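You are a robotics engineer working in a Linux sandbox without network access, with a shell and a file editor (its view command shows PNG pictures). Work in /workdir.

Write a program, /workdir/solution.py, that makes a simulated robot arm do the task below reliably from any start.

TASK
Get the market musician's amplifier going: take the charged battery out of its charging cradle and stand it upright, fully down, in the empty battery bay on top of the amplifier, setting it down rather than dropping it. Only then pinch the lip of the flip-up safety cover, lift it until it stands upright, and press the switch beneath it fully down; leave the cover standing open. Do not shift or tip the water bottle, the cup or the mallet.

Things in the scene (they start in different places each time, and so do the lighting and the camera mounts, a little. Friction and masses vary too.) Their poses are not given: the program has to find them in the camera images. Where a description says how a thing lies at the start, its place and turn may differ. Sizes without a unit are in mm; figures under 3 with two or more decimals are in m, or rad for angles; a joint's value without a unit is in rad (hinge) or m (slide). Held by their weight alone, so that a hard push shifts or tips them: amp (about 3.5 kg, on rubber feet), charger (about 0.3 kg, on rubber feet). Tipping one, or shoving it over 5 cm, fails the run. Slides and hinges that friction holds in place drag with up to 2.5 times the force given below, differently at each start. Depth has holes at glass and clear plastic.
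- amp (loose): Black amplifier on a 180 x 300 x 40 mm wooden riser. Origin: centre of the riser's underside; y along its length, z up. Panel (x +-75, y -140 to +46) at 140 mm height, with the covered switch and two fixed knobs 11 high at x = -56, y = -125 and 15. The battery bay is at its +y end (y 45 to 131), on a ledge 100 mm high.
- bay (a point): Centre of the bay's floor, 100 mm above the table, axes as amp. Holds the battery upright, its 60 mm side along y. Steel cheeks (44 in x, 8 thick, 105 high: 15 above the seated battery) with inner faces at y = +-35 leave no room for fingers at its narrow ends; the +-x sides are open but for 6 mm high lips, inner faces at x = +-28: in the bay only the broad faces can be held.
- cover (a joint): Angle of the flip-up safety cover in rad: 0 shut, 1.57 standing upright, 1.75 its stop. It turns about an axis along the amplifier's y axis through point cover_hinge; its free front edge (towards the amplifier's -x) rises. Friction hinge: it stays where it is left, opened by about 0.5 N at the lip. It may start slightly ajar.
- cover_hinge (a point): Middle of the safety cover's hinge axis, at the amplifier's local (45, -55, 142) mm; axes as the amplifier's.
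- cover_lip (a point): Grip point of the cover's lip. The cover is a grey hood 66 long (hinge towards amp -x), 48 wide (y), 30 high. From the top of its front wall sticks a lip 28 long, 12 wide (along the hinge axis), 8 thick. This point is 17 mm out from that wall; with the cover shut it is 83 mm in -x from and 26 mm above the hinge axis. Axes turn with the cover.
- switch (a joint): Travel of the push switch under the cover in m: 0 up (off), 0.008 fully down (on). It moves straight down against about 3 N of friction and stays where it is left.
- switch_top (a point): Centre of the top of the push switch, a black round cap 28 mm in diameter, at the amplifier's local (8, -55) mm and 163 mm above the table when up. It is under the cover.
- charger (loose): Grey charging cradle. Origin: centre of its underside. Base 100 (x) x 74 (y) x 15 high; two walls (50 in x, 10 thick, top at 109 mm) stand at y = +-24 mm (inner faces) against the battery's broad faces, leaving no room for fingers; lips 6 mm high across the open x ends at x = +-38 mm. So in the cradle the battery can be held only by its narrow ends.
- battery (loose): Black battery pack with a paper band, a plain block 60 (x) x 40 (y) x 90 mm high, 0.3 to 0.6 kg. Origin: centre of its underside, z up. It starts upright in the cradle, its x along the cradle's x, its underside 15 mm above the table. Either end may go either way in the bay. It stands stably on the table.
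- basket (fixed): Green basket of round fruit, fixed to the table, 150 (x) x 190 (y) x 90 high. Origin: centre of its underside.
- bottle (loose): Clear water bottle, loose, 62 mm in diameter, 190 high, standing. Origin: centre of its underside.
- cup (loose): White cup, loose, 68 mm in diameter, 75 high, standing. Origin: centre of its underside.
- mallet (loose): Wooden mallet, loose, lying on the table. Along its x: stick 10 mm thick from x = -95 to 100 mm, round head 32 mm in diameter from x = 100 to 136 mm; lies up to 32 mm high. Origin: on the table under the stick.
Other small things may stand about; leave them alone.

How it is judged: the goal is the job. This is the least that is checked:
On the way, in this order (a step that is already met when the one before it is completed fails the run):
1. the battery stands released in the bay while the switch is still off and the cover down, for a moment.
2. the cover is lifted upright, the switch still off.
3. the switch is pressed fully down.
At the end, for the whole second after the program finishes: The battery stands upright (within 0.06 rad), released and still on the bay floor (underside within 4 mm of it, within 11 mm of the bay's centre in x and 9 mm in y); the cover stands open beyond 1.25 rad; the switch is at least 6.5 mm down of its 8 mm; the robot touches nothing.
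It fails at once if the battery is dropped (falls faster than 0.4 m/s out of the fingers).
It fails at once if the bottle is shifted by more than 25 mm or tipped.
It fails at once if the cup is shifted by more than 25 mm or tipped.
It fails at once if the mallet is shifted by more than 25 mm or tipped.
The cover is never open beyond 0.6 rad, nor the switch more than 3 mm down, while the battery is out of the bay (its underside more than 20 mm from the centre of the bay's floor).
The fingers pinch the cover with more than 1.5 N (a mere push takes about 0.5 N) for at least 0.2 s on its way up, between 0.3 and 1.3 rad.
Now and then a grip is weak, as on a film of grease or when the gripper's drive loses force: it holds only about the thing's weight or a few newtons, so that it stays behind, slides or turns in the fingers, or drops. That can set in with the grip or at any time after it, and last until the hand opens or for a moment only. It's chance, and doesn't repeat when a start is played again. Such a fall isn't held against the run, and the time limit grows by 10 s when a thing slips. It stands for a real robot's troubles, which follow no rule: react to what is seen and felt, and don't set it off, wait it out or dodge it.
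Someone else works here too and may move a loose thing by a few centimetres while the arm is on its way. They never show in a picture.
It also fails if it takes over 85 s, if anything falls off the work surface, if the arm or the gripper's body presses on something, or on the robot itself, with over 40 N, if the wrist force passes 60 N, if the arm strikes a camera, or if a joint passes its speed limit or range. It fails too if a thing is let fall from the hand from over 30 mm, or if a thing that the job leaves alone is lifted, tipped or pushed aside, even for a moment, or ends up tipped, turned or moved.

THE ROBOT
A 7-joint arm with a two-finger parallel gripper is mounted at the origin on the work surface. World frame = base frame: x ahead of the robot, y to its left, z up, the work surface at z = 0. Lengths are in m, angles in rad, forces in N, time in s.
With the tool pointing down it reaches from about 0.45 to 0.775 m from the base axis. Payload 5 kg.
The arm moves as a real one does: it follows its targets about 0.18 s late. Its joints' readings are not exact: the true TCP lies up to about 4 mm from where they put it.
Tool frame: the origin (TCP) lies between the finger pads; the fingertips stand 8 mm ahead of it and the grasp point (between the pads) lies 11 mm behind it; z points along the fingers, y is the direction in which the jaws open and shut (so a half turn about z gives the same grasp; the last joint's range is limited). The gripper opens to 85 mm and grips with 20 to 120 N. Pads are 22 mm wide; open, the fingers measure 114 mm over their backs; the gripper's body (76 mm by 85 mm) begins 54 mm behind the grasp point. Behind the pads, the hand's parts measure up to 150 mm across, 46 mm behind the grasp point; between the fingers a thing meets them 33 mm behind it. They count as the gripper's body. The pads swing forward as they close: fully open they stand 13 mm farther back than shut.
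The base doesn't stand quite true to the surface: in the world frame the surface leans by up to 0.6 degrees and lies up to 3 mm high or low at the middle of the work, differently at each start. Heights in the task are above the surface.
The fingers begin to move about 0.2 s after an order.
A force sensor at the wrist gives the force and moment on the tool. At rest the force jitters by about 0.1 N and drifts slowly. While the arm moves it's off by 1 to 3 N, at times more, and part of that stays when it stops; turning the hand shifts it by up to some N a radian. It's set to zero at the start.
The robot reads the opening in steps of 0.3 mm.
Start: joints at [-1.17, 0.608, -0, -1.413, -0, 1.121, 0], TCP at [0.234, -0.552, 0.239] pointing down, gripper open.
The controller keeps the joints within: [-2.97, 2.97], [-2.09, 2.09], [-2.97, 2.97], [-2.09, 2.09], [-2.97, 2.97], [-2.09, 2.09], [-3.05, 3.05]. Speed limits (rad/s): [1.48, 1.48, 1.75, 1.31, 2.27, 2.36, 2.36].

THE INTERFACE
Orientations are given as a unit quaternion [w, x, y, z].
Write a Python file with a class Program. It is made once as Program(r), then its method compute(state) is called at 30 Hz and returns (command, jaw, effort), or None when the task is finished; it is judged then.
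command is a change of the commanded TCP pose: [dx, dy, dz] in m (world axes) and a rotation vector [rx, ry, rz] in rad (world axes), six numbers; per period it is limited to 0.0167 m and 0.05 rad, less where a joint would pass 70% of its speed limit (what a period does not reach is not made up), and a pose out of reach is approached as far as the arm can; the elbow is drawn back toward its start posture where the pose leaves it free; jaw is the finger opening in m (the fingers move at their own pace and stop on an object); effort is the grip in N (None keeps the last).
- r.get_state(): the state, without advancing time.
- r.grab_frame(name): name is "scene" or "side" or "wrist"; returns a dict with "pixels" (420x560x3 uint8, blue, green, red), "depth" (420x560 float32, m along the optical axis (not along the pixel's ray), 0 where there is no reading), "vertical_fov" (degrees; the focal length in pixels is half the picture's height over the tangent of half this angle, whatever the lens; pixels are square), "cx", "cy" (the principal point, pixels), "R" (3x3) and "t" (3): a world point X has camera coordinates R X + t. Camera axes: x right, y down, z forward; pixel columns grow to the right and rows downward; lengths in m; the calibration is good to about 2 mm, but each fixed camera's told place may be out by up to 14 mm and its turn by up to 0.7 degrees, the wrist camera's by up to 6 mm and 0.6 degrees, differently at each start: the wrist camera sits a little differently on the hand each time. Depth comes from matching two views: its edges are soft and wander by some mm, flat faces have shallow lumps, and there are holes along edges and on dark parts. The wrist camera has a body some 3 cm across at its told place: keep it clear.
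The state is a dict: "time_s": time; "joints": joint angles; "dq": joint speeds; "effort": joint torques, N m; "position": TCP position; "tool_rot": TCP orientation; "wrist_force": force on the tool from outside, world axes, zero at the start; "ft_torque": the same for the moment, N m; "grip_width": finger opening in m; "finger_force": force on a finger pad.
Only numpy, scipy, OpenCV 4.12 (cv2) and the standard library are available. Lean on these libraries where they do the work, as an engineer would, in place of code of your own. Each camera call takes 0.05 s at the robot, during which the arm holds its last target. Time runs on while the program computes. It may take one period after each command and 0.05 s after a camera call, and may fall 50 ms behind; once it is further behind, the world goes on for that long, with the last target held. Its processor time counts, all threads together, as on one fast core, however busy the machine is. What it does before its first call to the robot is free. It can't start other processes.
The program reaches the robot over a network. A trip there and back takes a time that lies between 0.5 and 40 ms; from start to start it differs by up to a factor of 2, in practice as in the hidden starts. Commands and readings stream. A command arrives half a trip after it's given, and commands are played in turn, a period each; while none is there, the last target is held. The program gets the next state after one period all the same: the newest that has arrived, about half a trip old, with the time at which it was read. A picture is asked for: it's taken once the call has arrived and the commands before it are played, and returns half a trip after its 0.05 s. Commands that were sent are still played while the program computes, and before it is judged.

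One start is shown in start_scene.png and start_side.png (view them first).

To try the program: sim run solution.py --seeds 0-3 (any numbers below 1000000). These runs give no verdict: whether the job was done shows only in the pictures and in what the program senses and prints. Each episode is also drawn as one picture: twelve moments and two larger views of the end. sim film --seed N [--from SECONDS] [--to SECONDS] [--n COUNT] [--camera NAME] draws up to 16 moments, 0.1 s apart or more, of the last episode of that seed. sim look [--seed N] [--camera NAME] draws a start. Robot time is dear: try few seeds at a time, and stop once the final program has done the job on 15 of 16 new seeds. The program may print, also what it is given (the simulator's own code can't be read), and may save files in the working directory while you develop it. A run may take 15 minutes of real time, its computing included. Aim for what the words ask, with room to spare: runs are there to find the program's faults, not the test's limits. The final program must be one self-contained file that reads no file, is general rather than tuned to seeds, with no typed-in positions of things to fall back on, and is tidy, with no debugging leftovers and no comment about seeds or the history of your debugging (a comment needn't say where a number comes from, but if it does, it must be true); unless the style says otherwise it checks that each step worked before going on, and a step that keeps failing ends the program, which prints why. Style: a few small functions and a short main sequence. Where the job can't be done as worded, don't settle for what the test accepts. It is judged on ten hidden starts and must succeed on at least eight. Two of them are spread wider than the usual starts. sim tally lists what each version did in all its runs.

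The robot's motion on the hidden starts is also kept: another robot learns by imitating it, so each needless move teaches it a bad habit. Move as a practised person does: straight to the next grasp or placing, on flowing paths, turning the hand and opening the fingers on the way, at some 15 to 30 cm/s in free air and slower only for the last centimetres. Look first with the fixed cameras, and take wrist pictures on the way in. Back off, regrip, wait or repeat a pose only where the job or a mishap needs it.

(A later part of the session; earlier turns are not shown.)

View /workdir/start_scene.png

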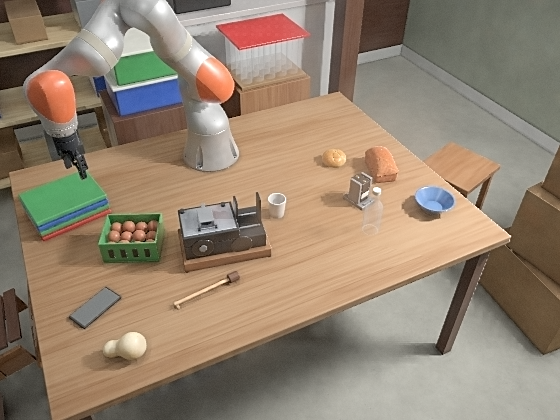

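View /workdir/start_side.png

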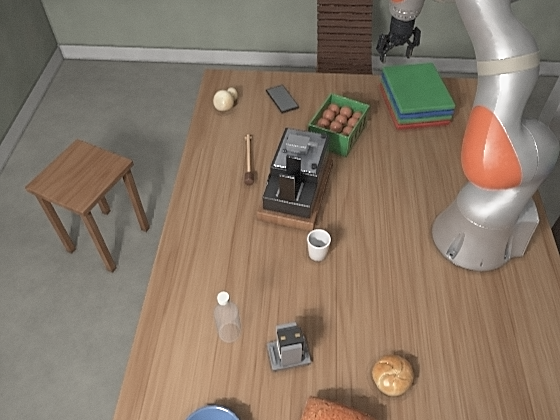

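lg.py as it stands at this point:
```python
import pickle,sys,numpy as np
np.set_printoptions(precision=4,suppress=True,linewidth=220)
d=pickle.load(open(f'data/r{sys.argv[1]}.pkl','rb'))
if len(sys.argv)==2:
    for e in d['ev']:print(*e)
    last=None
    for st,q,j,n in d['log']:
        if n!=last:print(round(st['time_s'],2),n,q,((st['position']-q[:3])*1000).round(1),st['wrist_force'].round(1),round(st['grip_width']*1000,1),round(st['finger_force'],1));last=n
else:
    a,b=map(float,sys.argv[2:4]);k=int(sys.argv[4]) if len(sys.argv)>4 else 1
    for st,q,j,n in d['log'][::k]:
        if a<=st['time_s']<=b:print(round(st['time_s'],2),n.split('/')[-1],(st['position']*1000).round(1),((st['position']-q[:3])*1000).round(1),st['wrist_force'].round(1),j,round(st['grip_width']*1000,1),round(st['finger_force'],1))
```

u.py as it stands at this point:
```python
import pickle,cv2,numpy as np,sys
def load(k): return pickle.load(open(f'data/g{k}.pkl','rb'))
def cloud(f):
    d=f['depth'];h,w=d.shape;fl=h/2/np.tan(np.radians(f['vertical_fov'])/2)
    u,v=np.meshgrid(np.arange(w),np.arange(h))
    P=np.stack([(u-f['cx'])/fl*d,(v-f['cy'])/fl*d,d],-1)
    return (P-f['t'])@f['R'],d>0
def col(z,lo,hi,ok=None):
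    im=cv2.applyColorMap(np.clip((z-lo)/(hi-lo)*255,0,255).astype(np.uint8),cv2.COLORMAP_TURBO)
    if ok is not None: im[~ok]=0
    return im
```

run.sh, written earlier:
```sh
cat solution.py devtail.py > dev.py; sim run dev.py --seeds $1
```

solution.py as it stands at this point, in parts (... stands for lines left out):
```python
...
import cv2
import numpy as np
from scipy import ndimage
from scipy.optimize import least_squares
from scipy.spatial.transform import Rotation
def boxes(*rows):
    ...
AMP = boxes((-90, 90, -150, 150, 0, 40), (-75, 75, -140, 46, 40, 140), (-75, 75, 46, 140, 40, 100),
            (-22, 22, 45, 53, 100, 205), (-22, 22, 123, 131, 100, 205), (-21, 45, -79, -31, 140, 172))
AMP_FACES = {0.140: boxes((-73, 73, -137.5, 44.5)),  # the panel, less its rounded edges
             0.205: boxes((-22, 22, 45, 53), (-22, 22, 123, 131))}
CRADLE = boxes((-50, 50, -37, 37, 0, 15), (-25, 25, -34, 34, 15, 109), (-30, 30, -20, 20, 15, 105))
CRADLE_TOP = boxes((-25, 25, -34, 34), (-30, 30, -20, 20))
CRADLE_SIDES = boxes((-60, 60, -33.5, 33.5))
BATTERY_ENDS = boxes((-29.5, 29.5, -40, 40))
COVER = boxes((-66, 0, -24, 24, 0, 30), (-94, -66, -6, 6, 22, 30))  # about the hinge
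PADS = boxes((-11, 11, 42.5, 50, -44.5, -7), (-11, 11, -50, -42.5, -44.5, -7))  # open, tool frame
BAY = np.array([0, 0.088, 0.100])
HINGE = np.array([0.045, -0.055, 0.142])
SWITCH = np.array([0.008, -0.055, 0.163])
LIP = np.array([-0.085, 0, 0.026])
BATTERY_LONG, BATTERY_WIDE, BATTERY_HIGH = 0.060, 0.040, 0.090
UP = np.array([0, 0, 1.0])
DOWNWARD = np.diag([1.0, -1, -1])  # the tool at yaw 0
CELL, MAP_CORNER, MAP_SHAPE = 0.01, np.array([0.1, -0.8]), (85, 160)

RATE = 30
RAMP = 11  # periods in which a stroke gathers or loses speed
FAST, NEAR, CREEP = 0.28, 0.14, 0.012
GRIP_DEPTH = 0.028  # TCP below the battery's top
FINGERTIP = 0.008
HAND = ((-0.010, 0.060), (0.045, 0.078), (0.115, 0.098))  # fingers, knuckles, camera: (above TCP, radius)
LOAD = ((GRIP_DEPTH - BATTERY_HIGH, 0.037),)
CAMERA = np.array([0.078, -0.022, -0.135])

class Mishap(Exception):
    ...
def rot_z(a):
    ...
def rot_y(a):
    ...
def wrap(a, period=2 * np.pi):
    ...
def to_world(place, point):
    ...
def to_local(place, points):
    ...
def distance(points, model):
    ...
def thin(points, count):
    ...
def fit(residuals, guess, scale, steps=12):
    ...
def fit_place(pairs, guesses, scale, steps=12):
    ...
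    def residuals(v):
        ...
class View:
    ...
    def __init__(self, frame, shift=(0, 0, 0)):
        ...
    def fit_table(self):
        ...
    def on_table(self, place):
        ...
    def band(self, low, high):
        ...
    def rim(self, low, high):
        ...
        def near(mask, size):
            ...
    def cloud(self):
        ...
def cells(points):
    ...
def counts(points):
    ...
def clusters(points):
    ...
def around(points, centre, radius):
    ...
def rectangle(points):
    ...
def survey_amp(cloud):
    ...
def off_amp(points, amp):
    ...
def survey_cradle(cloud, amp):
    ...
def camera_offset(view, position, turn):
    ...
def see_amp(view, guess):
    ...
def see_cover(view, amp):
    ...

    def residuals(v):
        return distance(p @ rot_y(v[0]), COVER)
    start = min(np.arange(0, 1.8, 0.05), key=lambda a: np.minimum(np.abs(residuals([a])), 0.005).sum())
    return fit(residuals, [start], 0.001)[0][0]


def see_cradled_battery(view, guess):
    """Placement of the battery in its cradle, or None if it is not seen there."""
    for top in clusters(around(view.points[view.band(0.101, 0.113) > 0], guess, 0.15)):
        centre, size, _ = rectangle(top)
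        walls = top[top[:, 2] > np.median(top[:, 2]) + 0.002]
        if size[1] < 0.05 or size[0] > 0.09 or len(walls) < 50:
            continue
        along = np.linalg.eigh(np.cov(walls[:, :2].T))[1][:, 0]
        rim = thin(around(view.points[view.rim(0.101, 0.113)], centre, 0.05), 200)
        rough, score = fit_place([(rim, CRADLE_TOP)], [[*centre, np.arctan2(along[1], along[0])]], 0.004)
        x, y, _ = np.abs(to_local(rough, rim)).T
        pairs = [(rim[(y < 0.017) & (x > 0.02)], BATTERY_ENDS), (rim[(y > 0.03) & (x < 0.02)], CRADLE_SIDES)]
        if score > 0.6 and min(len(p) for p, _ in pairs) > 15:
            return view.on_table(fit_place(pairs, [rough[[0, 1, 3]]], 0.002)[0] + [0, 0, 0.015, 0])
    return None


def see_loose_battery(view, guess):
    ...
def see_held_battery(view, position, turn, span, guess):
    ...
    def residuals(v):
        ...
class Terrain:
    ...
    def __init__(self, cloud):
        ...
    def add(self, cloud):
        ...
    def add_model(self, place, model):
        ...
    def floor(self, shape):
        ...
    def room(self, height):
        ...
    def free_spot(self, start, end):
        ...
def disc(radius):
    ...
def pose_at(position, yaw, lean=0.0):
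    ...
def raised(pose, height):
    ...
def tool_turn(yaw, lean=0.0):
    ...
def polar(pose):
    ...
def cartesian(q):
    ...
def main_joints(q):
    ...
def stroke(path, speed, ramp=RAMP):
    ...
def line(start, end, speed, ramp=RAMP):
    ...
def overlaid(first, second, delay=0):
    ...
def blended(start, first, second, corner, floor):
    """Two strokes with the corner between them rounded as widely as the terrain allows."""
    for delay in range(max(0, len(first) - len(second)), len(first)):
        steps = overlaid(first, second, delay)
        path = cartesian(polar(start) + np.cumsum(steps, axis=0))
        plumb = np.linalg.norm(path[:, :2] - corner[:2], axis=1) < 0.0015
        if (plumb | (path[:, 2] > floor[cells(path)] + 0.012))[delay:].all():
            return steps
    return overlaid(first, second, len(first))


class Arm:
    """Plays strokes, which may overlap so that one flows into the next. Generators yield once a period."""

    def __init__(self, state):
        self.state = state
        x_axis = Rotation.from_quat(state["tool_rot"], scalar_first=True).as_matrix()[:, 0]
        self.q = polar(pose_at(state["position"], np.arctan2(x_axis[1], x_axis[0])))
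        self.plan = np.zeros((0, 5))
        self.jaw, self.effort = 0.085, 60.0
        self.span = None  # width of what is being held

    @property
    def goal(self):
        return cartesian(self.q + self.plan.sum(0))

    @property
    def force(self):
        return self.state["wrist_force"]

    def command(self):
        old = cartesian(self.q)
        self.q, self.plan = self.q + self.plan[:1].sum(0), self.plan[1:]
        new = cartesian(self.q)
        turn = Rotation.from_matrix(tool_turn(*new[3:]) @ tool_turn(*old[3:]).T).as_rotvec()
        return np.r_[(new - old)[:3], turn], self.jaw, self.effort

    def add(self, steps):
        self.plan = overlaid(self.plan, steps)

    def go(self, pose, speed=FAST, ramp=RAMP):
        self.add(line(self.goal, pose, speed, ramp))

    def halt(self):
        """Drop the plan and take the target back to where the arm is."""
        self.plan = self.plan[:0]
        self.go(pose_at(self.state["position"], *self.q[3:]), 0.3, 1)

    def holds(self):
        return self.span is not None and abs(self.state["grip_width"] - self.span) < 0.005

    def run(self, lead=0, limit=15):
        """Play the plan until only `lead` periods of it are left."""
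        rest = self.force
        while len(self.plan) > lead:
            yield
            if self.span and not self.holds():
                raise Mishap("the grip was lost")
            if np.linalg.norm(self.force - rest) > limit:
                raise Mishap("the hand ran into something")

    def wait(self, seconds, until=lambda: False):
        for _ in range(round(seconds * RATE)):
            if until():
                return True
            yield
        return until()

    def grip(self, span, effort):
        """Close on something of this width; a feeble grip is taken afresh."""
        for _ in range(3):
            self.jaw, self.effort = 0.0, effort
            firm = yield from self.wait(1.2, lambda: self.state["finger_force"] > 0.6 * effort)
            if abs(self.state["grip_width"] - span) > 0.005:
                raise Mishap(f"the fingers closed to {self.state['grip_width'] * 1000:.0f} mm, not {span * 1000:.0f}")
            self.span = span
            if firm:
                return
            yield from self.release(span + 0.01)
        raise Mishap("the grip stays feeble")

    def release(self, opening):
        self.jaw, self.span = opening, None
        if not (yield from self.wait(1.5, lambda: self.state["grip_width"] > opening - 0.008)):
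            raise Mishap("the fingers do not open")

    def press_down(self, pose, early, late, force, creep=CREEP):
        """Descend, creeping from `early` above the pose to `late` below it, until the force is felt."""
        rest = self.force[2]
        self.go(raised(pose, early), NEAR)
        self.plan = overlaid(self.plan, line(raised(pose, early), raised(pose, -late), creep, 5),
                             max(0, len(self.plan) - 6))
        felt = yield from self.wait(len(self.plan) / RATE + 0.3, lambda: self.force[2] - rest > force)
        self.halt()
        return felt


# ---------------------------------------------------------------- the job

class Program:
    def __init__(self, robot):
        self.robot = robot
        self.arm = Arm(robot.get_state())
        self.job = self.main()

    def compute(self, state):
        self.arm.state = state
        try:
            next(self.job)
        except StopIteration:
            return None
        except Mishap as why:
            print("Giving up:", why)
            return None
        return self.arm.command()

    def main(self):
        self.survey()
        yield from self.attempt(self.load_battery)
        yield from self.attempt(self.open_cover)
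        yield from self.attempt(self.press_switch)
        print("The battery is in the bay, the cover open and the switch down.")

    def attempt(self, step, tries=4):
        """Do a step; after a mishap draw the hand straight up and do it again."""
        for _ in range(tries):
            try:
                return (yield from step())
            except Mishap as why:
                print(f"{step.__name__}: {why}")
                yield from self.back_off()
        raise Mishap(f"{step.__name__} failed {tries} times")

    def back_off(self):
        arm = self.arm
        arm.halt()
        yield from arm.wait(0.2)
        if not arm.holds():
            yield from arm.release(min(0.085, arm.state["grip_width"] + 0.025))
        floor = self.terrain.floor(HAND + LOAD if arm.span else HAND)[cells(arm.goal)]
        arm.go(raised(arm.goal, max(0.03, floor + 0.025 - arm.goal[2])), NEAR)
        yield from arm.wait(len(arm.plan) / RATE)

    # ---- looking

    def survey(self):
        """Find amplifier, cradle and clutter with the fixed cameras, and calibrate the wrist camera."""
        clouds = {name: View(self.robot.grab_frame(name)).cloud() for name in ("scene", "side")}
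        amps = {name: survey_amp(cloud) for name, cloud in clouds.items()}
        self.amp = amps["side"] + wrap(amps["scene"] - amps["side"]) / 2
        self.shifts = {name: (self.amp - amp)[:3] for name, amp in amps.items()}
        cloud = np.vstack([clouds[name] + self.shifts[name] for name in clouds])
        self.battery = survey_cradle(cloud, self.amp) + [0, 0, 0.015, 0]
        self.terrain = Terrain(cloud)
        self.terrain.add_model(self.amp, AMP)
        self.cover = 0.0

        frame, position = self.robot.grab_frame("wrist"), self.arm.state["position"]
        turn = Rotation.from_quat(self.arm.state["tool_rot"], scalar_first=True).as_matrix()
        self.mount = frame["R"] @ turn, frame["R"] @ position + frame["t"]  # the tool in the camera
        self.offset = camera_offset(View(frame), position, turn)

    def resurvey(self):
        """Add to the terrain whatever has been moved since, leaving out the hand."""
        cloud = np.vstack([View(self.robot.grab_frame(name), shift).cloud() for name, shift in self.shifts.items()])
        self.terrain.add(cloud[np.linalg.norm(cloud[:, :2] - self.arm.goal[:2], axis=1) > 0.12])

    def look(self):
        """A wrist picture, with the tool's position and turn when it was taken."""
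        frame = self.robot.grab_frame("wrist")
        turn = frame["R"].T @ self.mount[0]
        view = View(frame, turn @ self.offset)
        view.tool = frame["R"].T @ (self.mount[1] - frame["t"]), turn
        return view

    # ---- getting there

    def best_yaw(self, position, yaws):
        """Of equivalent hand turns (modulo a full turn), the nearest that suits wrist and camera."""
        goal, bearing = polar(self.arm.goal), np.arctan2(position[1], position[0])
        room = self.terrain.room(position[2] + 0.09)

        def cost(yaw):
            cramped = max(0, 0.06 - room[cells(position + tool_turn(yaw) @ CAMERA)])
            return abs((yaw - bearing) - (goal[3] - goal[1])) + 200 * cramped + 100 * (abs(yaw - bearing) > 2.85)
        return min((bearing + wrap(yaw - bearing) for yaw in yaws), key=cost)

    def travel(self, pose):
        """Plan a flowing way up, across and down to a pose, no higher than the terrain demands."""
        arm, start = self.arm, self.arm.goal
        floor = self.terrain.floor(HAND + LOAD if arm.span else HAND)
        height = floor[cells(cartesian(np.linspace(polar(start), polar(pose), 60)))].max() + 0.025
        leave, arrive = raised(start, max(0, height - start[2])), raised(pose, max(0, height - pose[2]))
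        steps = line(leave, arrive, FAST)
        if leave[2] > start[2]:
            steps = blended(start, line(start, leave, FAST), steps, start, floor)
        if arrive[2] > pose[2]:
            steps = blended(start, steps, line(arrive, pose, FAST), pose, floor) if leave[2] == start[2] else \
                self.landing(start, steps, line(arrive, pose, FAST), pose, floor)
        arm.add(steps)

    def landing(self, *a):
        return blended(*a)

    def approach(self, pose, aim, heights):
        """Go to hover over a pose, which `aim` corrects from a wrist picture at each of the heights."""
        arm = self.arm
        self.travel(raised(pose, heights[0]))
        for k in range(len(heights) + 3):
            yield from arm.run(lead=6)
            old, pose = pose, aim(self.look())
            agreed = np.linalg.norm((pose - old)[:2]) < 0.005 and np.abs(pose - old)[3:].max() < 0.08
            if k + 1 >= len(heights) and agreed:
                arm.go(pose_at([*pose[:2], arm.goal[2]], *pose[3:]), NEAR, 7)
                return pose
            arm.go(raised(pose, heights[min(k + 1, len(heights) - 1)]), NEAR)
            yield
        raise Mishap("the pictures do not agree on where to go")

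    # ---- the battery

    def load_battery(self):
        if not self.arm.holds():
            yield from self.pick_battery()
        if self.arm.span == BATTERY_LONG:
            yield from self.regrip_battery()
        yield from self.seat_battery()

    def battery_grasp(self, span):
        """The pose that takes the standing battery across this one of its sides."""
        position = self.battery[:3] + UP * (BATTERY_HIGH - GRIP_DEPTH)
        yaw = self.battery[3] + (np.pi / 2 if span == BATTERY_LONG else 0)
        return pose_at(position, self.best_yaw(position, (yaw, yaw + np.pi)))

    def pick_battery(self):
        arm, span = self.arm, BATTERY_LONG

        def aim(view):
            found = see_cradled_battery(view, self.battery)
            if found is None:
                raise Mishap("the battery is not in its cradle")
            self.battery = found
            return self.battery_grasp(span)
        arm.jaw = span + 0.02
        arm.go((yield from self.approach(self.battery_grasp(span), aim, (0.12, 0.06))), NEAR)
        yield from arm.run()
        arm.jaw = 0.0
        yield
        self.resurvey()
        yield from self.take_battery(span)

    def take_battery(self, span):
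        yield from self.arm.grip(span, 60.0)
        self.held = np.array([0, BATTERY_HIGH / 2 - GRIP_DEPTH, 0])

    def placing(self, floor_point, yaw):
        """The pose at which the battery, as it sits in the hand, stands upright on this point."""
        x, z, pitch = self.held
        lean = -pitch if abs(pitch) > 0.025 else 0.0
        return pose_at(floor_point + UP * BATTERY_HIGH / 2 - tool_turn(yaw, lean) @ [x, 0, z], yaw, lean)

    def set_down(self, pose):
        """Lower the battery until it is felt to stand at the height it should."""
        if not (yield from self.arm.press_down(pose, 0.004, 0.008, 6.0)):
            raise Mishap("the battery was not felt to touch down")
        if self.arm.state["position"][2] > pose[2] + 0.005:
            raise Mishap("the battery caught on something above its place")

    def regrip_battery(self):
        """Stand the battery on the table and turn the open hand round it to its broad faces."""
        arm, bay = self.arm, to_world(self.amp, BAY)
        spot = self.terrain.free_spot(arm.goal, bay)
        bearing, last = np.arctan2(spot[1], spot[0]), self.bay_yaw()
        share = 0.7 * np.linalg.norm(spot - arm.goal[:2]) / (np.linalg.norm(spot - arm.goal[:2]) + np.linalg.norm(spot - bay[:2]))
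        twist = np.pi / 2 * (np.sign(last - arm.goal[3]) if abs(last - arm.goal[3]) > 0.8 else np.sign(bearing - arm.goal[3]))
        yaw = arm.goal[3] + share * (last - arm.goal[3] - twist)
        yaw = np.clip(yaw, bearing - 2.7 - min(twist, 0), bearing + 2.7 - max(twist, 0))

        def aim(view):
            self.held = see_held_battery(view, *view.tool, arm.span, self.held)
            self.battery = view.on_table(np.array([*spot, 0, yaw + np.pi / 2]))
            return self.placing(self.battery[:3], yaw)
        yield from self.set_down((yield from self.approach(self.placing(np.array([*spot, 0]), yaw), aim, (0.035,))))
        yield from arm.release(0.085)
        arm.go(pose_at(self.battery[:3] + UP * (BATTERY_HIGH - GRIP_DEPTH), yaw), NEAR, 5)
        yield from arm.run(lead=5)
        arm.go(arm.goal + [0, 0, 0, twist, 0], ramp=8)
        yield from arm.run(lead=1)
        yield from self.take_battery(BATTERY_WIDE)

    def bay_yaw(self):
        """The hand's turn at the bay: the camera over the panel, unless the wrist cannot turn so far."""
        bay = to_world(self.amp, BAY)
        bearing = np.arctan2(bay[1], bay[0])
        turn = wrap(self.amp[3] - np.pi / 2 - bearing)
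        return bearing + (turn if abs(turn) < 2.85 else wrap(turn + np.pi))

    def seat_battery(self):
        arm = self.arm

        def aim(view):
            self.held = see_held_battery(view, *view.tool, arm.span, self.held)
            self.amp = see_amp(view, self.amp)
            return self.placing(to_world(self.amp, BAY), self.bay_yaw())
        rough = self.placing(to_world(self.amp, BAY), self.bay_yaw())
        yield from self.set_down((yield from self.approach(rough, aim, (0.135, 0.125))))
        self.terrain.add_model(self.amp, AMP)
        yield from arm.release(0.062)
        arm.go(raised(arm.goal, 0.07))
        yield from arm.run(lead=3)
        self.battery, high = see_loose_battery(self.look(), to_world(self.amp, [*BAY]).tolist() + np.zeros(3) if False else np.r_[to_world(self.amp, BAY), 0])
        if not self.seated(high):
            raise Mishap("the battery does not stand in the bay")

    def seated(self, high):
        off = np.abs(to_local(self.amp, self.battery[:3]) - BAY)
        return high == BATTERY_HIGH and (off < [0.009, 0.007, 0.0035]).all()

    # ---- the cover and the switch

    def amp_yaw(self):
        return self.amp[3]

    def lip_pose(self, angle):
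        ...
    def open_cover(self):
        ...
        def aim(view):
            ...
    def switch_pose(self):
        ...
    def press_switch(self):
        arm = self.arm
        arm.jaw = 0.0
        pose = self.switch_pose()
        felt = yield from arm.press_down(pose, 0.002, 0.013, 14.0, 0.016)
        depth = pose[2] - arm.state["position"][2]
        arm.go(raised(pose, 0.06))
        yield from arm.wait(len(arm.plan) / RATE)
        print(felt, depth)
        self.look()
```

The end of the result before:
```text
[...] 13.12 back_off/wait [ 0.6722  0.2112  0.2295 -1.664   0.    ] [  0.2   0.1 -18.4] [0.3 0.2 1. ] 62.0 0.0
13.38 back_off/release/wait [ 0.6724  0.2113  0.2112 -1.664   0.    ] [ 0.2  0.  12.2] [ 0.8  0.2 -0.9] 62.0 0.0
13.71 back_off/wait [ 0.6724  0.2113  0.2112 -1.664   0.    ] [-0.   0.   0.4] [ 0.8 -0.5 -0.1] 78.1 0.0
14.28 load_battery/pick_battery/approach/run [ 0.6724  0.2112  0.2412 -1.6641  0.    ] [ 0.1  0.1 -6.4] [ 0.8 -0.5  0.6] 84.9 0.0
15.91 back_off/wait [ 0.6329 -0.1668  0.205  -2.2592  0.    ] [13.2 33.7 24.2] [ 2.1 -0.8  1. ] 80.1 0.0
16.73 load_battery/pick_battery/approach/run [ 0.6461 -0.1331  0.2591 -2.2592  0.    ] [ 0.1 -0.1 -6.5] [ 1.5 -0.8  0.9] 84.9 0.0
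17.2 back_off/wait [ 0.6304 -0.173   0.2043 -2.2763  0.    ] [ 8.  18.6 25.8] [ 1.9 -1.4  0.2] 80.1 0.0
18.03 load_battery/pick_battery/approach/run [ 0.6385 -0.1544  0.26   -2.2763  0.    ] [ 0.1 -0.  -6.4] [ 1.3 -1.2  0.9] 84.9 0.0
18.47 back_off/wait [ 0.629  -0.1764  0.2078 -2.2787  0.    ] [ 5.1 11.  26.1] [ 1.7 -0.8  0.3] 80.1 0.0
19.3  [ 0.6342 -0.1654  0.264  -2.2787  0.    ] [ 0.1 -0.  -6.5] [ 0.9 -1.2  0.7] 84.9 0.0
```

```bash
cd /workdir; python3 lg.py 0 3.4 4.1;python3 lg.py 0 5.7 6.6;  python3 lg.py 0 11.6 12.6; cat > pv.py <<'E'
import pickle,sys,cv2,numpy as np
from solution import *
from u import col
d=pickle.load(open(f'data/r{sys.argv[1]}.pkl','rb'))
W=[p for p in d['pics'] if p[0]=='wrist'];print([(i,p[1]) for i,p in enumerate(W)])
ims=[]
for i in map(int,sys.argv[2].split(',')):
    f=W[i][2];v=View(f);ims.append(np.hstack([f['pixels'],col(np.nan_to_num(v.height),0,.3,np.isfinite(v.height))]))
if len(ims)%2:ims.append(ims[0]*0)
cv2.imwrite('pics/a.png',np.vstack([np.hstack(ims[i:i+2]) for i in range(0,len(ims),2)]))
E
python3 pv.py 0 1,2,3,4,5,6
```

View /workdir/pics/a.png

```text
3.4 pick_battery [ 605.5 -393.6   89.7] [-0.1  0.   7.6] [ 0.8 -0.8 -0.8] 0.0 80.1 0.0
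3.43 wait [ 605.5 -393.6   87.7] [-0.1  0.   5.6] [ 0.9 -0.7 -0.8] 0.0 80.1 0.0
3.58 wait [ 605.5 -393.6   83.3] [-0.1  0.   1.2] [ 1.  -0.6 -0.3] 0.0 80.1 0.0
3.62 wait [ 605.6 -393.6   83. ] [-0.   0.   0.9] [ 1.  -0.8 -0.7] 0.0 79.5 0.0
3.65 wait [ 605.6 -393.6   82.7] [-0.   0.   0.6] [ 1.  -0.7 -0.5] 0.0 75.6 0.0
3.68 wait [ 605.6 -393.6   82.5] [-0.   0.   0.4] [ 1.1 -0.6 -0.2] 0.0 71.0 0.0
3.72 wait [ 605.6 -393.6   82.4] [-0.   0.   0.3] [ 1.  -0.6 -0.4] 0.0 66.2 0.0
3.75 wait [ 605.6 -393.6   82.3] [-0.   0.   0.2] [-3.1  1.4  6.8] 0.0 61.4 3.6
3.78 run [ 605.7 -393.7   82.5] [ 0.1 -0.1  0.3] [ 4.6 -3.2  6.2] 0.0 59.1 64.7
3.82 run [ 605.7 -393.7   82.5] [ 0.1 -0.1 -0.1] [ 0.5 -0.3  8.4] 0.0 59.1 65.3
3.85 run [ 605.8 -393.7   82.5] [ 0.2 -0.1 -1.3] [ 0.1 -0.2  8.3] 0.0 59.1 65.4
3.88 run [ 605.7 -393.7   82.5] [ 0.1 -0.1 -3.7] [ 0.4 -0.4  7.2] 0.0 59.1 65.4
3.92 run [ 605.7 -393.7   82.6] [ 0.1 -0.1 -7.4] [ 1.1 -0.7  3. ] 0.0 59.1 65.2
3.95 run [ 605.7 -393.6   82.7] [  0.1  -0.  -12.5] [ 1.  -0.6 -4.1] 0.0 59.1 64.9
3.98 run [ 605.5 -393.5   83.2] [ -0.1   0.1 -18.7] [ 0.9 -0.6 -4.6] 0.0 59.1 64.9
4.02 run [ 605.4 -393.5   84.3] [ -0.2   0.1 -25.4] [ 0.8 -0.2 -5. ] 0.0 59.1 64.9
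4.05 run [ 605.4 -393.4   86.2] [ -0.2   0.2 -31.9] [ 1.1 -0.6 -5.4] 0.0 59.1 65.0
4.08 run [ 605.3 -393.4   89.1] [ -0.3   0.2 -37.9] [ 1.3 -1.1 -5.6] 0.0 59.1 65.0
5.72 wait [ 624.7 -186.4   85.7] [ 0.1 -1.  14. ] [ 1.7 -1.5 -3.3] 0.0 59.1 65.0
5.75 wait [ 624.6 -186.1   82.9] [ 0.  -0.7 11.8] [ 1.5 -1.2 -3.5] 0.0 59.1 65.0
5.78 wait [ 624.6 -186.    80.4] [-0.1 -0.5  9.7] [ 1.5 -1.6 -3.6] 0.0 59.1 65.0
5.82 wait [ 624.5 -185.8   78.2] [-0.1 -0.3  7.9] [ 1.4 -1.2 -3.9] 0.0 59.1 65.0
5.85 wait [ 624.5 -185.6   76.3] [-0.1 -0.2  6.5] [ 1.5 -1.1 -4. ] 0.0 59.1 65.0
5.88 wait [ 624.5 -185.6   74.8] [-0.1 -0.1  5.4] [ 1.5 -1.5 -3.4] 0.0 59.1 65.0
5.92 wait [ 624.5 -185.5   73.6] [-0.2 -0.1  4.5] [ 1.6 -1.5 -3.5] 0.0 59.1 65.0
5.95 wait [ 624.5 -185.5   72.6] [-0.1 -0.   3.9] [ 1.8 -1.3 -3.5] 0.0 59.1 65.0
5.98 wait [ 624.5 -185.5   71.7] [-0.1 -0.   3.4] [ 1.5 -1.1 -3.2] 0.0 59.1 65.0
6.02 wait [ 624.5 -185.4   71. ] [-0.1  0.   3.1] [ 1.3 -0.9 -3.3] 0.0 59.1 65.0
6.05 wait [ 624.5 -185.4   70.4] [-0.1  0.   2.9] [ 1.3 -1.1 -3.2] 0.0 59.1 65.0
6.08 wait [ 624.5 -185.4   69.9] [-0.1  0.   2.7] [ 1.4 -0.8 -3.5] 0.0 59.1 65.0
6.12 wait [ 624.5 -185.4   69.4] [-0.1  0.   2.6] [ 1.3 -1.  -3.4] 0.0 59.1 65.0
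6.15 wait [ 624.5 -185.4   68.9] [-0.1  0.   2.5] [ 1.4 -1.  -3.3] 0.0 59.1 65.0
6.18 wait [ 624.5 -185.4   68.5] [-0.1  0.   2.5] [ 1.4 -1.1 -3.1] 0.0 59.1 65.0
6.22 wait [ 624.5 -185.4   68. ] [0. 0. 0.] [-3.5 -2.  13.5] 0.085 59.1 67.0
6.25 wait [ 624.5 -185.5   67.9] [ 0.  -0.1 -0.1] [-6.2  0.6 21.7] 0.085 59.1 67.7
6.28 wait [ 624.6 -185.5   67.9] [ 0.1 -0.1 -0.1] [-6.   0.2 25.3] 0.085 59.1 68.1
6.32 wait [ 624.7 -185.5   68. ] [ 0.2 -0.1 -0.1] [-4.6  0.  19.3] 0.085 59.1 67.8
6.35 wait [ 624.7 -185.5   68. ] [ 0.2 -0.1 -0. ] [-3.2 -0.2 14.6] 0.085 59.1 67.3
6.38 wait [ 624.6 -185.5   68. ] [ 0.1 -0.1 -0. ] [-2.1 -0.5 10.8] 0.085 59.1 66.9
6.42 wait [ 624.6 -185.5   68. ] [ 0.1 -0.1 -0. ] [-1.3 -0.7  8.2] 0.085 59.1 66.5
6.45 wait [ 624.6 -185.5   68. ] [ 0.1 -0.  -0.1] [ 0.8 -1.  -0.7] 0.085 61.7 0.0
6.48 wait [ 624.6 -185.4   67.9] [ 0.1 -0.  -0.1] [ 1.4 -1.2 -0.2] 0.085 66.2 0.0
6.52 wait [ 624.5 -185.4   67.9] [ 0.  -0.  -0.1] [ 1.5 -1.2 -0.1] 0.085 70.8 0.0
6.55 wait [ 624.5 -185.4   67.9] [ 0.  -0.  -0.1] [ 1.5 -1.2 -0.1] 0.085 75.3 0.0
6.58 run [ 624.5 -185.4   68. ] [-0. -0. -0.] [ 1.5 -1.2  0. ] 0.085 79.8 0.0
11.62 wait [672.4 211.3 213.5] [ 0.1  0.  28.7] [ 0.4 -0.6 -3. ] 0.0 39.3 60.6
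11.65 wait [672.3 211.3 208.9] [ 0.1  0.  27.5] [ 1.1 -0.4 -2.6] 0.0 39.3 60.6
11.68 wait [672.3 211.3 204.3] [ 0.1  0.  25.6] [ 0.8 -0.9 -2.6] 0.0 39.3 60.6
11.72 wait [672.3 211.3 199.8] [ 0.1  0.  23.2] [ 0.8 -0.8 -3.2] 0.0 39.3 60.6
11.75 wait [672.3 211.2 195.5] [ 0.   0.  20.3] [ 0.9 -0.9 -3.7] 0.0 39.3 60.6
11.78 wait [672.3 211.2 191.4] [ 0.   0.  17.3] [ 1.1 -0.7 -3.9] 0.0 39.3 60.6
11.82 wait [672.2 211.2 187.8] [-0.  -0.  14.3] [ 0.4 -0.5 -4. ] 0.0 39.3 60.6
11.85 wait [672.2 211.2 184.6] [-0.1 -0.  11.6] [ 0.5 -0.7 -4. ] 0.0 39.3 60.6
11.88 wait [672.2 211.2 182. ] [-0.  -0.   9.3] [ 0.8 -0.7 -4.2] 0.0 39.3 60.6
11.92 wait [672.2 211.2 179.7] [-0.1 -0.   7.5] [ 1.3 -0.3 -3.8] 0.0 39.3 60.6
11.95 wait [672.1 211.2 177.9] [-0.1 -0.   6. ] [ 1.4 -0.5 -4.1] 0.0 39.3 60.6
11.98 wait [672.1 211.2 176.5] [-0.1 -0.   5. ] [ 0.9 -0.4 -3.7] 0.0 39.3 60.6
12.02 wait [672.1 211.2 175.3] [-0.1 -0.   4.2] [ 0.7 -0.7 -4. ] 0.0 39.3 60.6
12.05 wait [672.1 211.2 174.4] [-0.1 -0.   3.7] [ 0.7 -0.2 -3.8] 0.0 39.3 60.6
12.08 wait [672.1 211.2 173.6] [-0.1 -0.   3.3] [ 0.9 -0.2 -3.4] 0.0 39.3 60.6
12.12 wait [672.1 211.2 172.9] [-0.1 -0.   3. ] [ 0.9 -0.3 -3.2] 0.0 39.3 60.6
12.15 wait [672.1 211.2 172.4] [-0.1 -0.   2.8] [ 1.1 -0.3 -3.3] 0.0 39.3 60.6
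12.18 wait [672.2 211.2 171.9] [-0.1 -0.   2.7] [ 0.8 -0.2 -3.3] 0.0 39.3 60.6
12.22 wait [672.2 211.2 171.3] [-0.1 -0.   2.6] [ 0.7 -0.2 -3.2] 0.0 39.3 60.6
12.25 wait [672.2 211.2 170.9] [-0.1 -0.   2.5] [ 0.7  0.1 -3.1] 0.0 39.3 60.6
12.28 wait [672.2 211.2 170.5] [0. 0. 0.] [-1.6 -2.4  7.1] 0.062 39.3 61.7
12.32 wait [672.2 211.1 170.3] [ 0.1 -0.1 -0.1] [-4.1 -3.  14.3] 0.062 39.3 62.5
12.35 wait [672.2 211.1 170.3] [ 0.1 -0.1 -0.2] [-5.4 -3.4 17.9] 0.062 39.3 62.9
12.38 wait [672.3 211.1 170.3] [ 0.1 -0.1 -0.1] [-3.4 -2.2 13.5] 0.062 39.3 62.9
12.42 wait [672.3 211.2 170.4] [ 0.1 -0.  -0.1] [-3.1 -2.  10.4] 0.062 39.3 62.5
12.45 wait [672.2 211.2 170.4] [ 0.1 -0.  -0. ] [-2.5 -1.8  8.3] 0.062 39.3 62.3
12.48 wait [672.2 211.2 170.5] [ 0.1 -0.  -0. ] [-1.8 -1.5  6.6] 0.062 39.3 62.0
12.52 wait [672.2 211.2 170.4] [ 0.1 -0.  -0.1] [ 0.4 -0.1 -0.5] 0.062 41.6 0.0
12.55 wait [672.2 211.2 170.3] [ 0.   0.  -0.1] [ 0.6 -0.1  0.1] 0.062 46.4 0.0
12.58 wait [672.2 211.2 170.3] [ 0.   0.  -0.1] [ 0.7 -0.1  0.1] 0.062 51.2 0.0
[(0, 0.0), (1, 1.9333), (2, 2.5667), (3, 5.2167), (4, 10.3167), (5, 10.6167), (6, 13.1167), (7, 15.9083), (8, 17.2), (9, 18.4667)]
```

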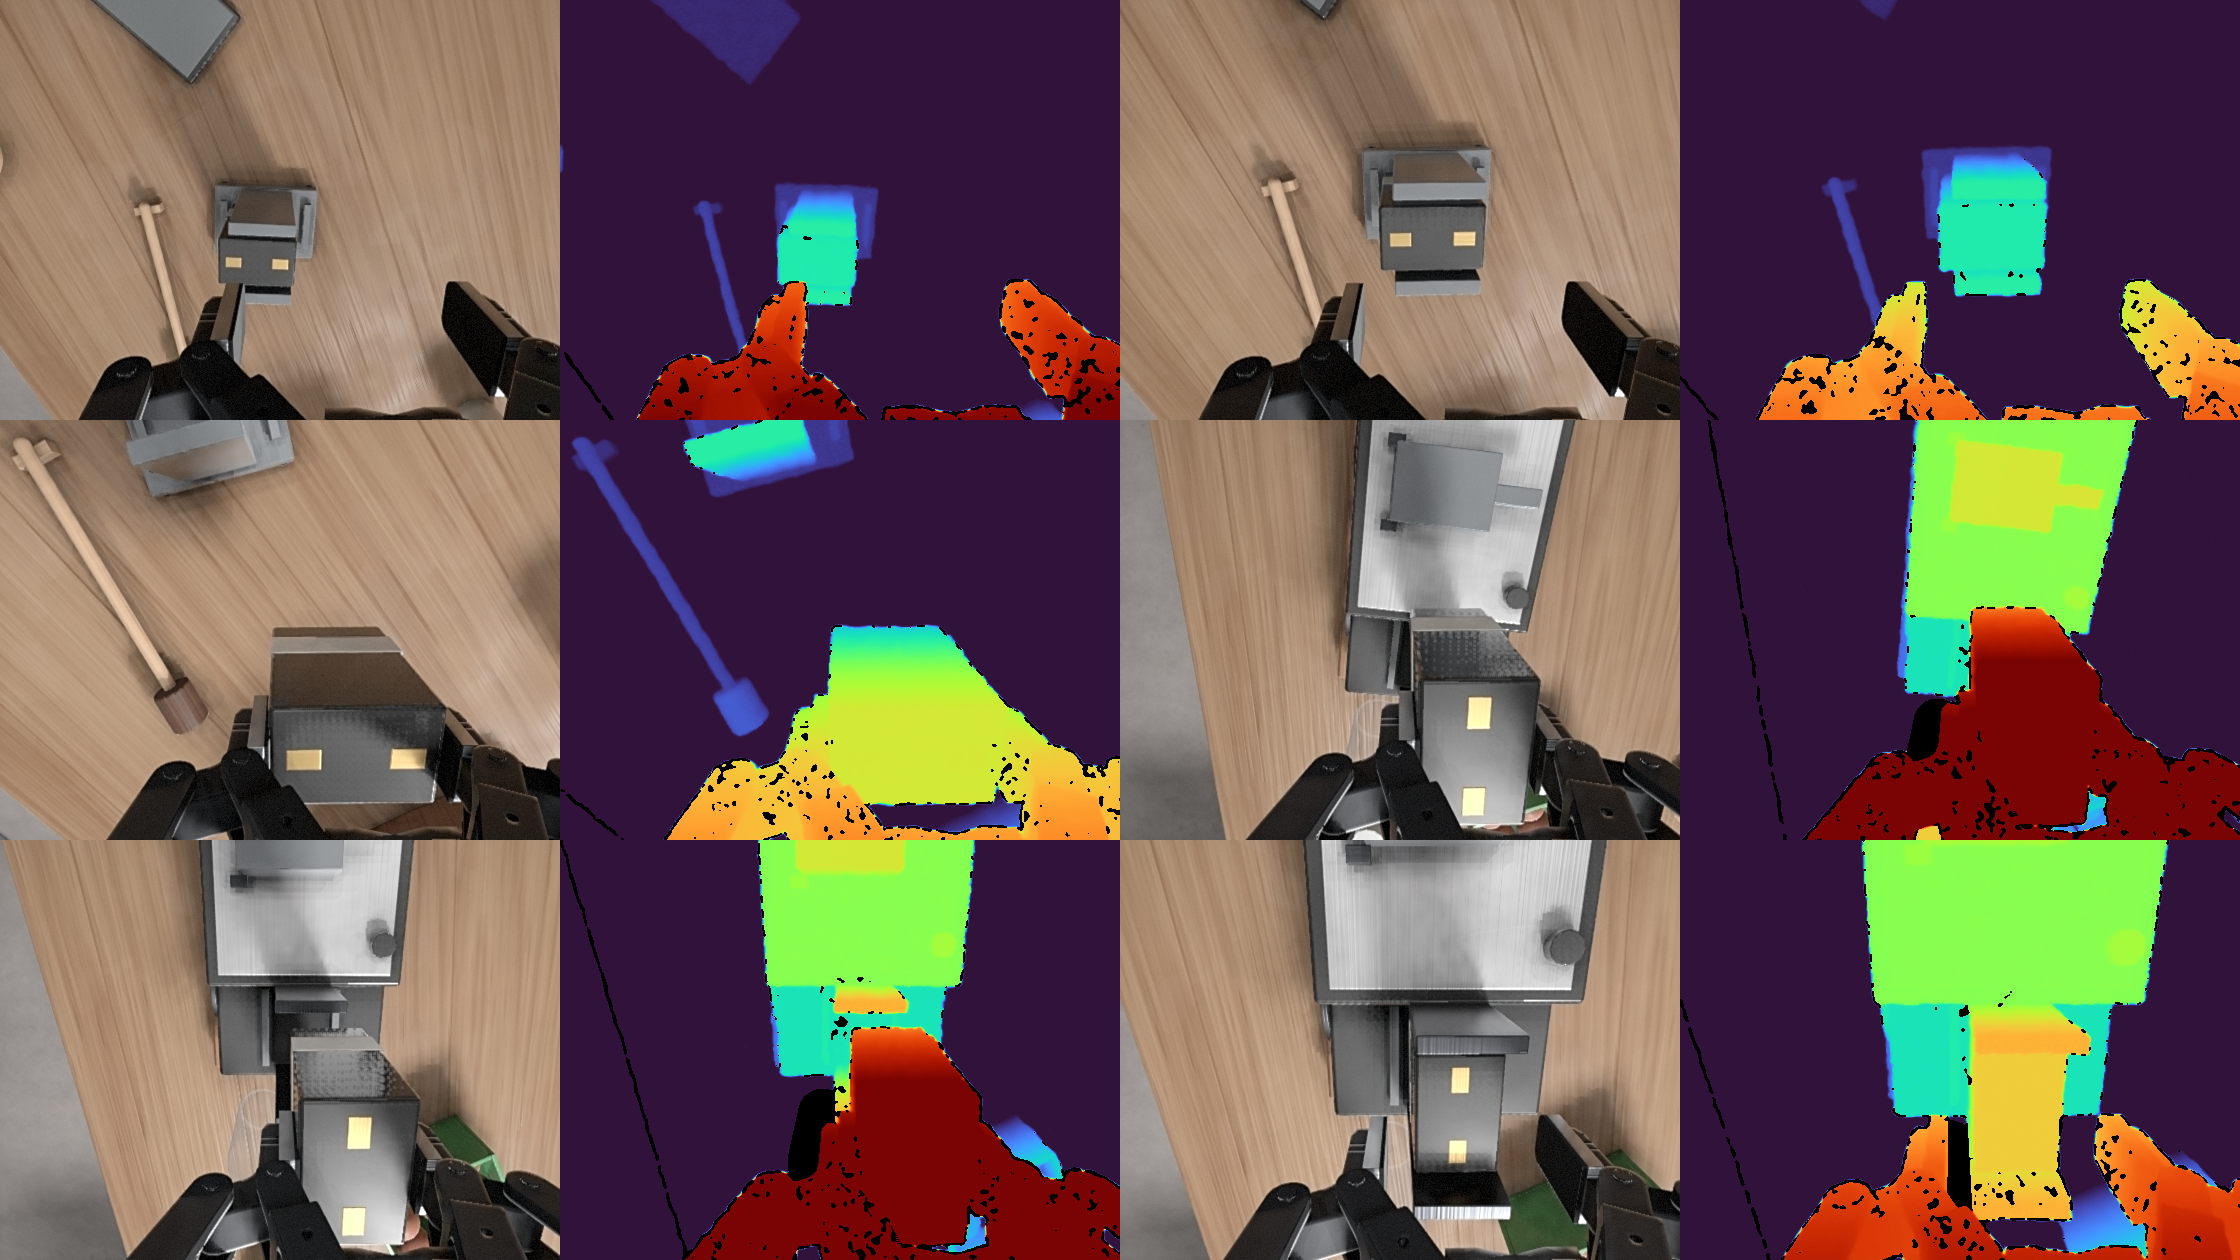

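```bash
cd /workdir; python3 - <<'E'
s=open('solution.py').read()
a=s.index("        self.battery, high = see_loose_battery(self.look(), to_world");b=s.index("    # ---- the cover and")
s=s[:a]+'''        if not see_seated(self.look(), self.amp):
            raise Mishap("the battery does not stand in the bay")

'''+s[b:]
s=s.replace('''def see_cradled_battery(''','''def level_at(view, amp, point, radius):
    """Low and high quartile of the heights seen round a point of the amplifier, relative to that point."""
    p = around(view.points[view.band(point[2] - 0.1, point[2] + 0.012) > 0], to_world(amp, point), radius)
    return np.percentile(p[:, 2], [25, 75]) - point[2] if len(p) > 50 else np.full(2, np.inf)


def see_seated(view, amp):
    """Whether the battery's top lies level over the bay, at the height of being fully down."""
    return np.abs(level_at(view, amp, BAY + UP * BATTERY_HIGH, 0.014)).max() < 0.003


def see_cradled_battery(''')
s=s.replace("0.28, 0.14, 0.012","0.28, 0.14, 0.008").replace("span, 60.0)","span, 40.0)").replace("press_down(pose, 0.004, 0.008, 6.0)","press_down(pose, 0.002, 0.006, 5.0)")
s=s.replace("14.0, 0.016)","12.0, 0.010)").replace("        self.look()\n","        print(level_at(self.look(), self.amp, SWITCH, 0.009))\n")
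open('solution.py','w').write(s)
E
bash run.sh 1; python3 lg.py 1
```

```text
seed 1: ran (26.65 s, 0.06 s of it while the program computed)
  peaks (forces smoothed over 0.04 s; joint_speed as a share of its limit): {'wrist_N': 36.52, 'joint_speed': 0.58}
  printed:
    load_battery: the hand ran into something
    True 0.007026224603757986
    [-0.00859977 -0.00823949]
    The battery is in the bay, the cover open and the switch down.
    log 1
seed 1 drawn, picture: /workdir/pics/film_15_1.png
1 run
0.0 survey_cradle [ 0.4776  0.4147  0.     -0.062 ] 0.036
0.0 camera_offset [0.002  0.0033 0.0036] 0.03
4.65 see_cradled_battery [ 0.4788  0.415   0.0166 -3.1346] 0.008
5.2833 see_cradled_battery [ 0.4793  0.4166  0.0166 -3.1287] 0.012
9.075 see_held_battery [-0.      0.0177  0.0005] 0.004
13.975 see_held_battery [-0.0003  0.0179 -0.0061] 0.008
13.975 see_amp [0.5794 0.0254 0.0016 0.2673] 0.004
14.275 see_held_battery [-0.0003  0.0179 -0.0044] 0.004
14.275 see_amp [0.579  0.0243 0.0016 0.2659] 0.004
18.375 see_amp [0.5762 0.023  0.0013 0.2691] 0.004
18.375 see_cover -0.007793546161300141 0.004
18.8417 see_amp [0.5755 0.0228 0.001  0.2689] 0.004
18.8417 see_cover -0.008211801170546257 0.004
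22.8417 see_cover 1.4720765177739854 0.004
0.0 load_battery/pick_battery/approach/run [ 0.2342 -0.5524  0.2394 -1.1698  0.    ] [-0.1 -0.  -0.1] [0. 0. 0.] 85.5 0.0
4.65 load_battery/pick_battery/approach [0.4827 0.4084 0.2046 1.4904 0.    ] [ 32.  -43.4  35. ] [0.2 2.  1.8] 80.1 0.0
4.75 load_battery/pick_battery/approach/run [0.4803 0.4114 0.2008 1.4994 0.    ] [ 19.9 -25.6  24.7] [-1.9  4.9 -1. ] 80.1 0.0
5.28 load_battery/pick_battery/run [0.4787 0.4151 0.1425 1.5733 0.    ] [-0.3 -0.3 25.5] [-1.3  2.1 -0.4] 80.1 0.0
6.12 load_battery/pick_battery [0.4793 0.4166 0.0786 1.5837 0.    ] [-0.1 -0.   8.2] [-1.   2.6 -1. ] 80.1 0.0
6.15 load_battery/pick_battery/take_battery/grip/wait [0.4793 0.4166 0.0786 1.5837 0.    ] [-0.1 -0.   6.1] [-1.   2.5 -0.9] 80.1 0.0
6.51 load_battery/regrip_battery/approach/run [0.4793 0.4166 0.0787 1.5837 0.    ] [0.1 0.  0.2] [-1.5  1.8  9.2] 59.4 42.2
6.71 back_off/wait [0.4793 0.4166 0.0858 1.5837 0.    ] [-0.  -0.1 -6.3] [-1.5  2.  -5.8] 59.4 44.1
8.11 load_battery/regrip_battery/approach/run [0.4791 0.4165 0.199  1.5836 0.    ] [ 0.2  0.  -8.5] [-1.   2.4 -3.4] 59.4 44.1
9.07 load_battery/regrip_battery/set_down/press_down/wait [0.3376 0.3367 0.1051 1.27   0.    ] [30.9 20.  49.6] [-1.5  1.9 -4.5] 59.4 44.0
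10.14 load_battery/regrip_battery/release/wait [0.335  0.335  0.0642 1.2639 0.    ] [0. 0. 0.] [-2.  -0.7 18.8] 59.4 46.8
10.51 load_battery/regrip_battery/run [0.335  0.335  0.0642 1.2627 0.    ] [ 0.   0.  -0.1] [-0.3  2.3  0.2] 79.0 0.0
11.88 load_battery/regrip_battery/take_battery/grip/wait [ 0.335   0.335   0.0644 -0.3069  0.    ] [-0.1 -0.1 -0.1] [0.2 1.3 0.4] 84.9 0.0
12.44 load_battery/seat_battery/approach/run [ 0.335   0.335   0.0645 -0.3069  0.    ] [ 0.1  0.1 -0. ] [0.7 1.6 5.1] 39.6 40.6
13.97 load_battery/seat_battery/approach [ 0.5477  0.1129  0.2981 -1.2896  0.    ] [-26.   46.6   0.8] [ 0.5  0.4 -4. ] 39.6 40.7
14.07 load_battery/seat_battery/approach/run [ 0.5495  0.1095  0.2976 -1.3007  0.    ] [-15.1  28.4   1.4] [ 2.2 -2.9 -4.5] 39.6 40.7
14.28 load_battery/seat_battery/set_down/press_down/wait [ 0.5549  0.1087  0.2914 -1.3063  0.    ] [-7.5  5.5  5.8] [ 0.2 -1.7 -3.9] 39.6 40.7
16.01 load_battery/seat_battery/release/wait [ 0.5558  0.109   0.1635 -1.3049  0.    ] [0. 0. 0.] [-2.5  1.8  8.7] 39.6 42.4
16.34 load_battery/seat_battery/run [ 0.5558  0.109   0.1636 -1.3049  0.    ] [ 0.  -0.  -0.2] [-0.3 -0.1  0.2] 55.2 0.0
16.84 open_cover/approach/run [ 0.5558  0.1089  0.2331 -1.3045  0.    ] [  0.3   0.2 -30.4] [0.6 0.3 0. ] 62.0 0.0
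18.38 open_cover/approach [ 0.5553 -0.0361  0.2459  0.2314  0.    ] [ 2.4 21.2  1.8] [1.  1.1 0.3] 34.0 0.0
18.48 open_cover/approach/run [ 0.5551 -0.0376  0.2452  0.2478  0.    ] [ 1.6 12.7  2. ] [0.3 0.5 0.4] 34.0 0.0
18.84 open_cover/run [ 0.5523 -0.0406  0.2125  0.2687  0.    ] [ 2.   1.5 21.9] [0.3 1.8 1. ] 34.0 0.0
19.54 open_cover/grip/wait [ 0.5513 -0.0409  0.1683  0.2689  0.    ] [0.  0.  7.8] [ 0.3  1.3 -1. ] 34.0 0.0
19.94 open_cover/run [ 0.5514 -0.0409  0.1684  0.2689  0.    ] [-0.1  0.2  0.1] [-2.   7.1  2.2] 11.3 25.1
21.84 open_cover/release/wait [ 0.6586 -0.0113  0.228   0.2689  0.    ] [-5.  -2.   1.4] [-0.3 -5.   8.3] 11.3 25.7
22.14 open_cover/run [ 0.6585 -0.0114  0.228   0.2689  0.    ] [-0.2 -0.2  0.1] [ 0.5  2.1 -0.2] 22.1 0.0
22.84 press_switch/press_down/wait [ 0.5981 -0.028   0.232   0.2689  0.    ] [16.6  4.2 -0.9] [-0.   2.   0.3] 28.0 0.0
24.68 press_switch/wait [ 0.5978 -0.0281  0.1651  0.2689  0.    ] [ 0.  -0.  -0.1] [-3.1  1.8 16.2] 0.0 8.0
25.27  [ 0.5978 -0.0281  0.232   0.2689  0.    ] [  0.4  -0.  -14.1] [0.9 1.9 1.7] 0.0 0.0
```

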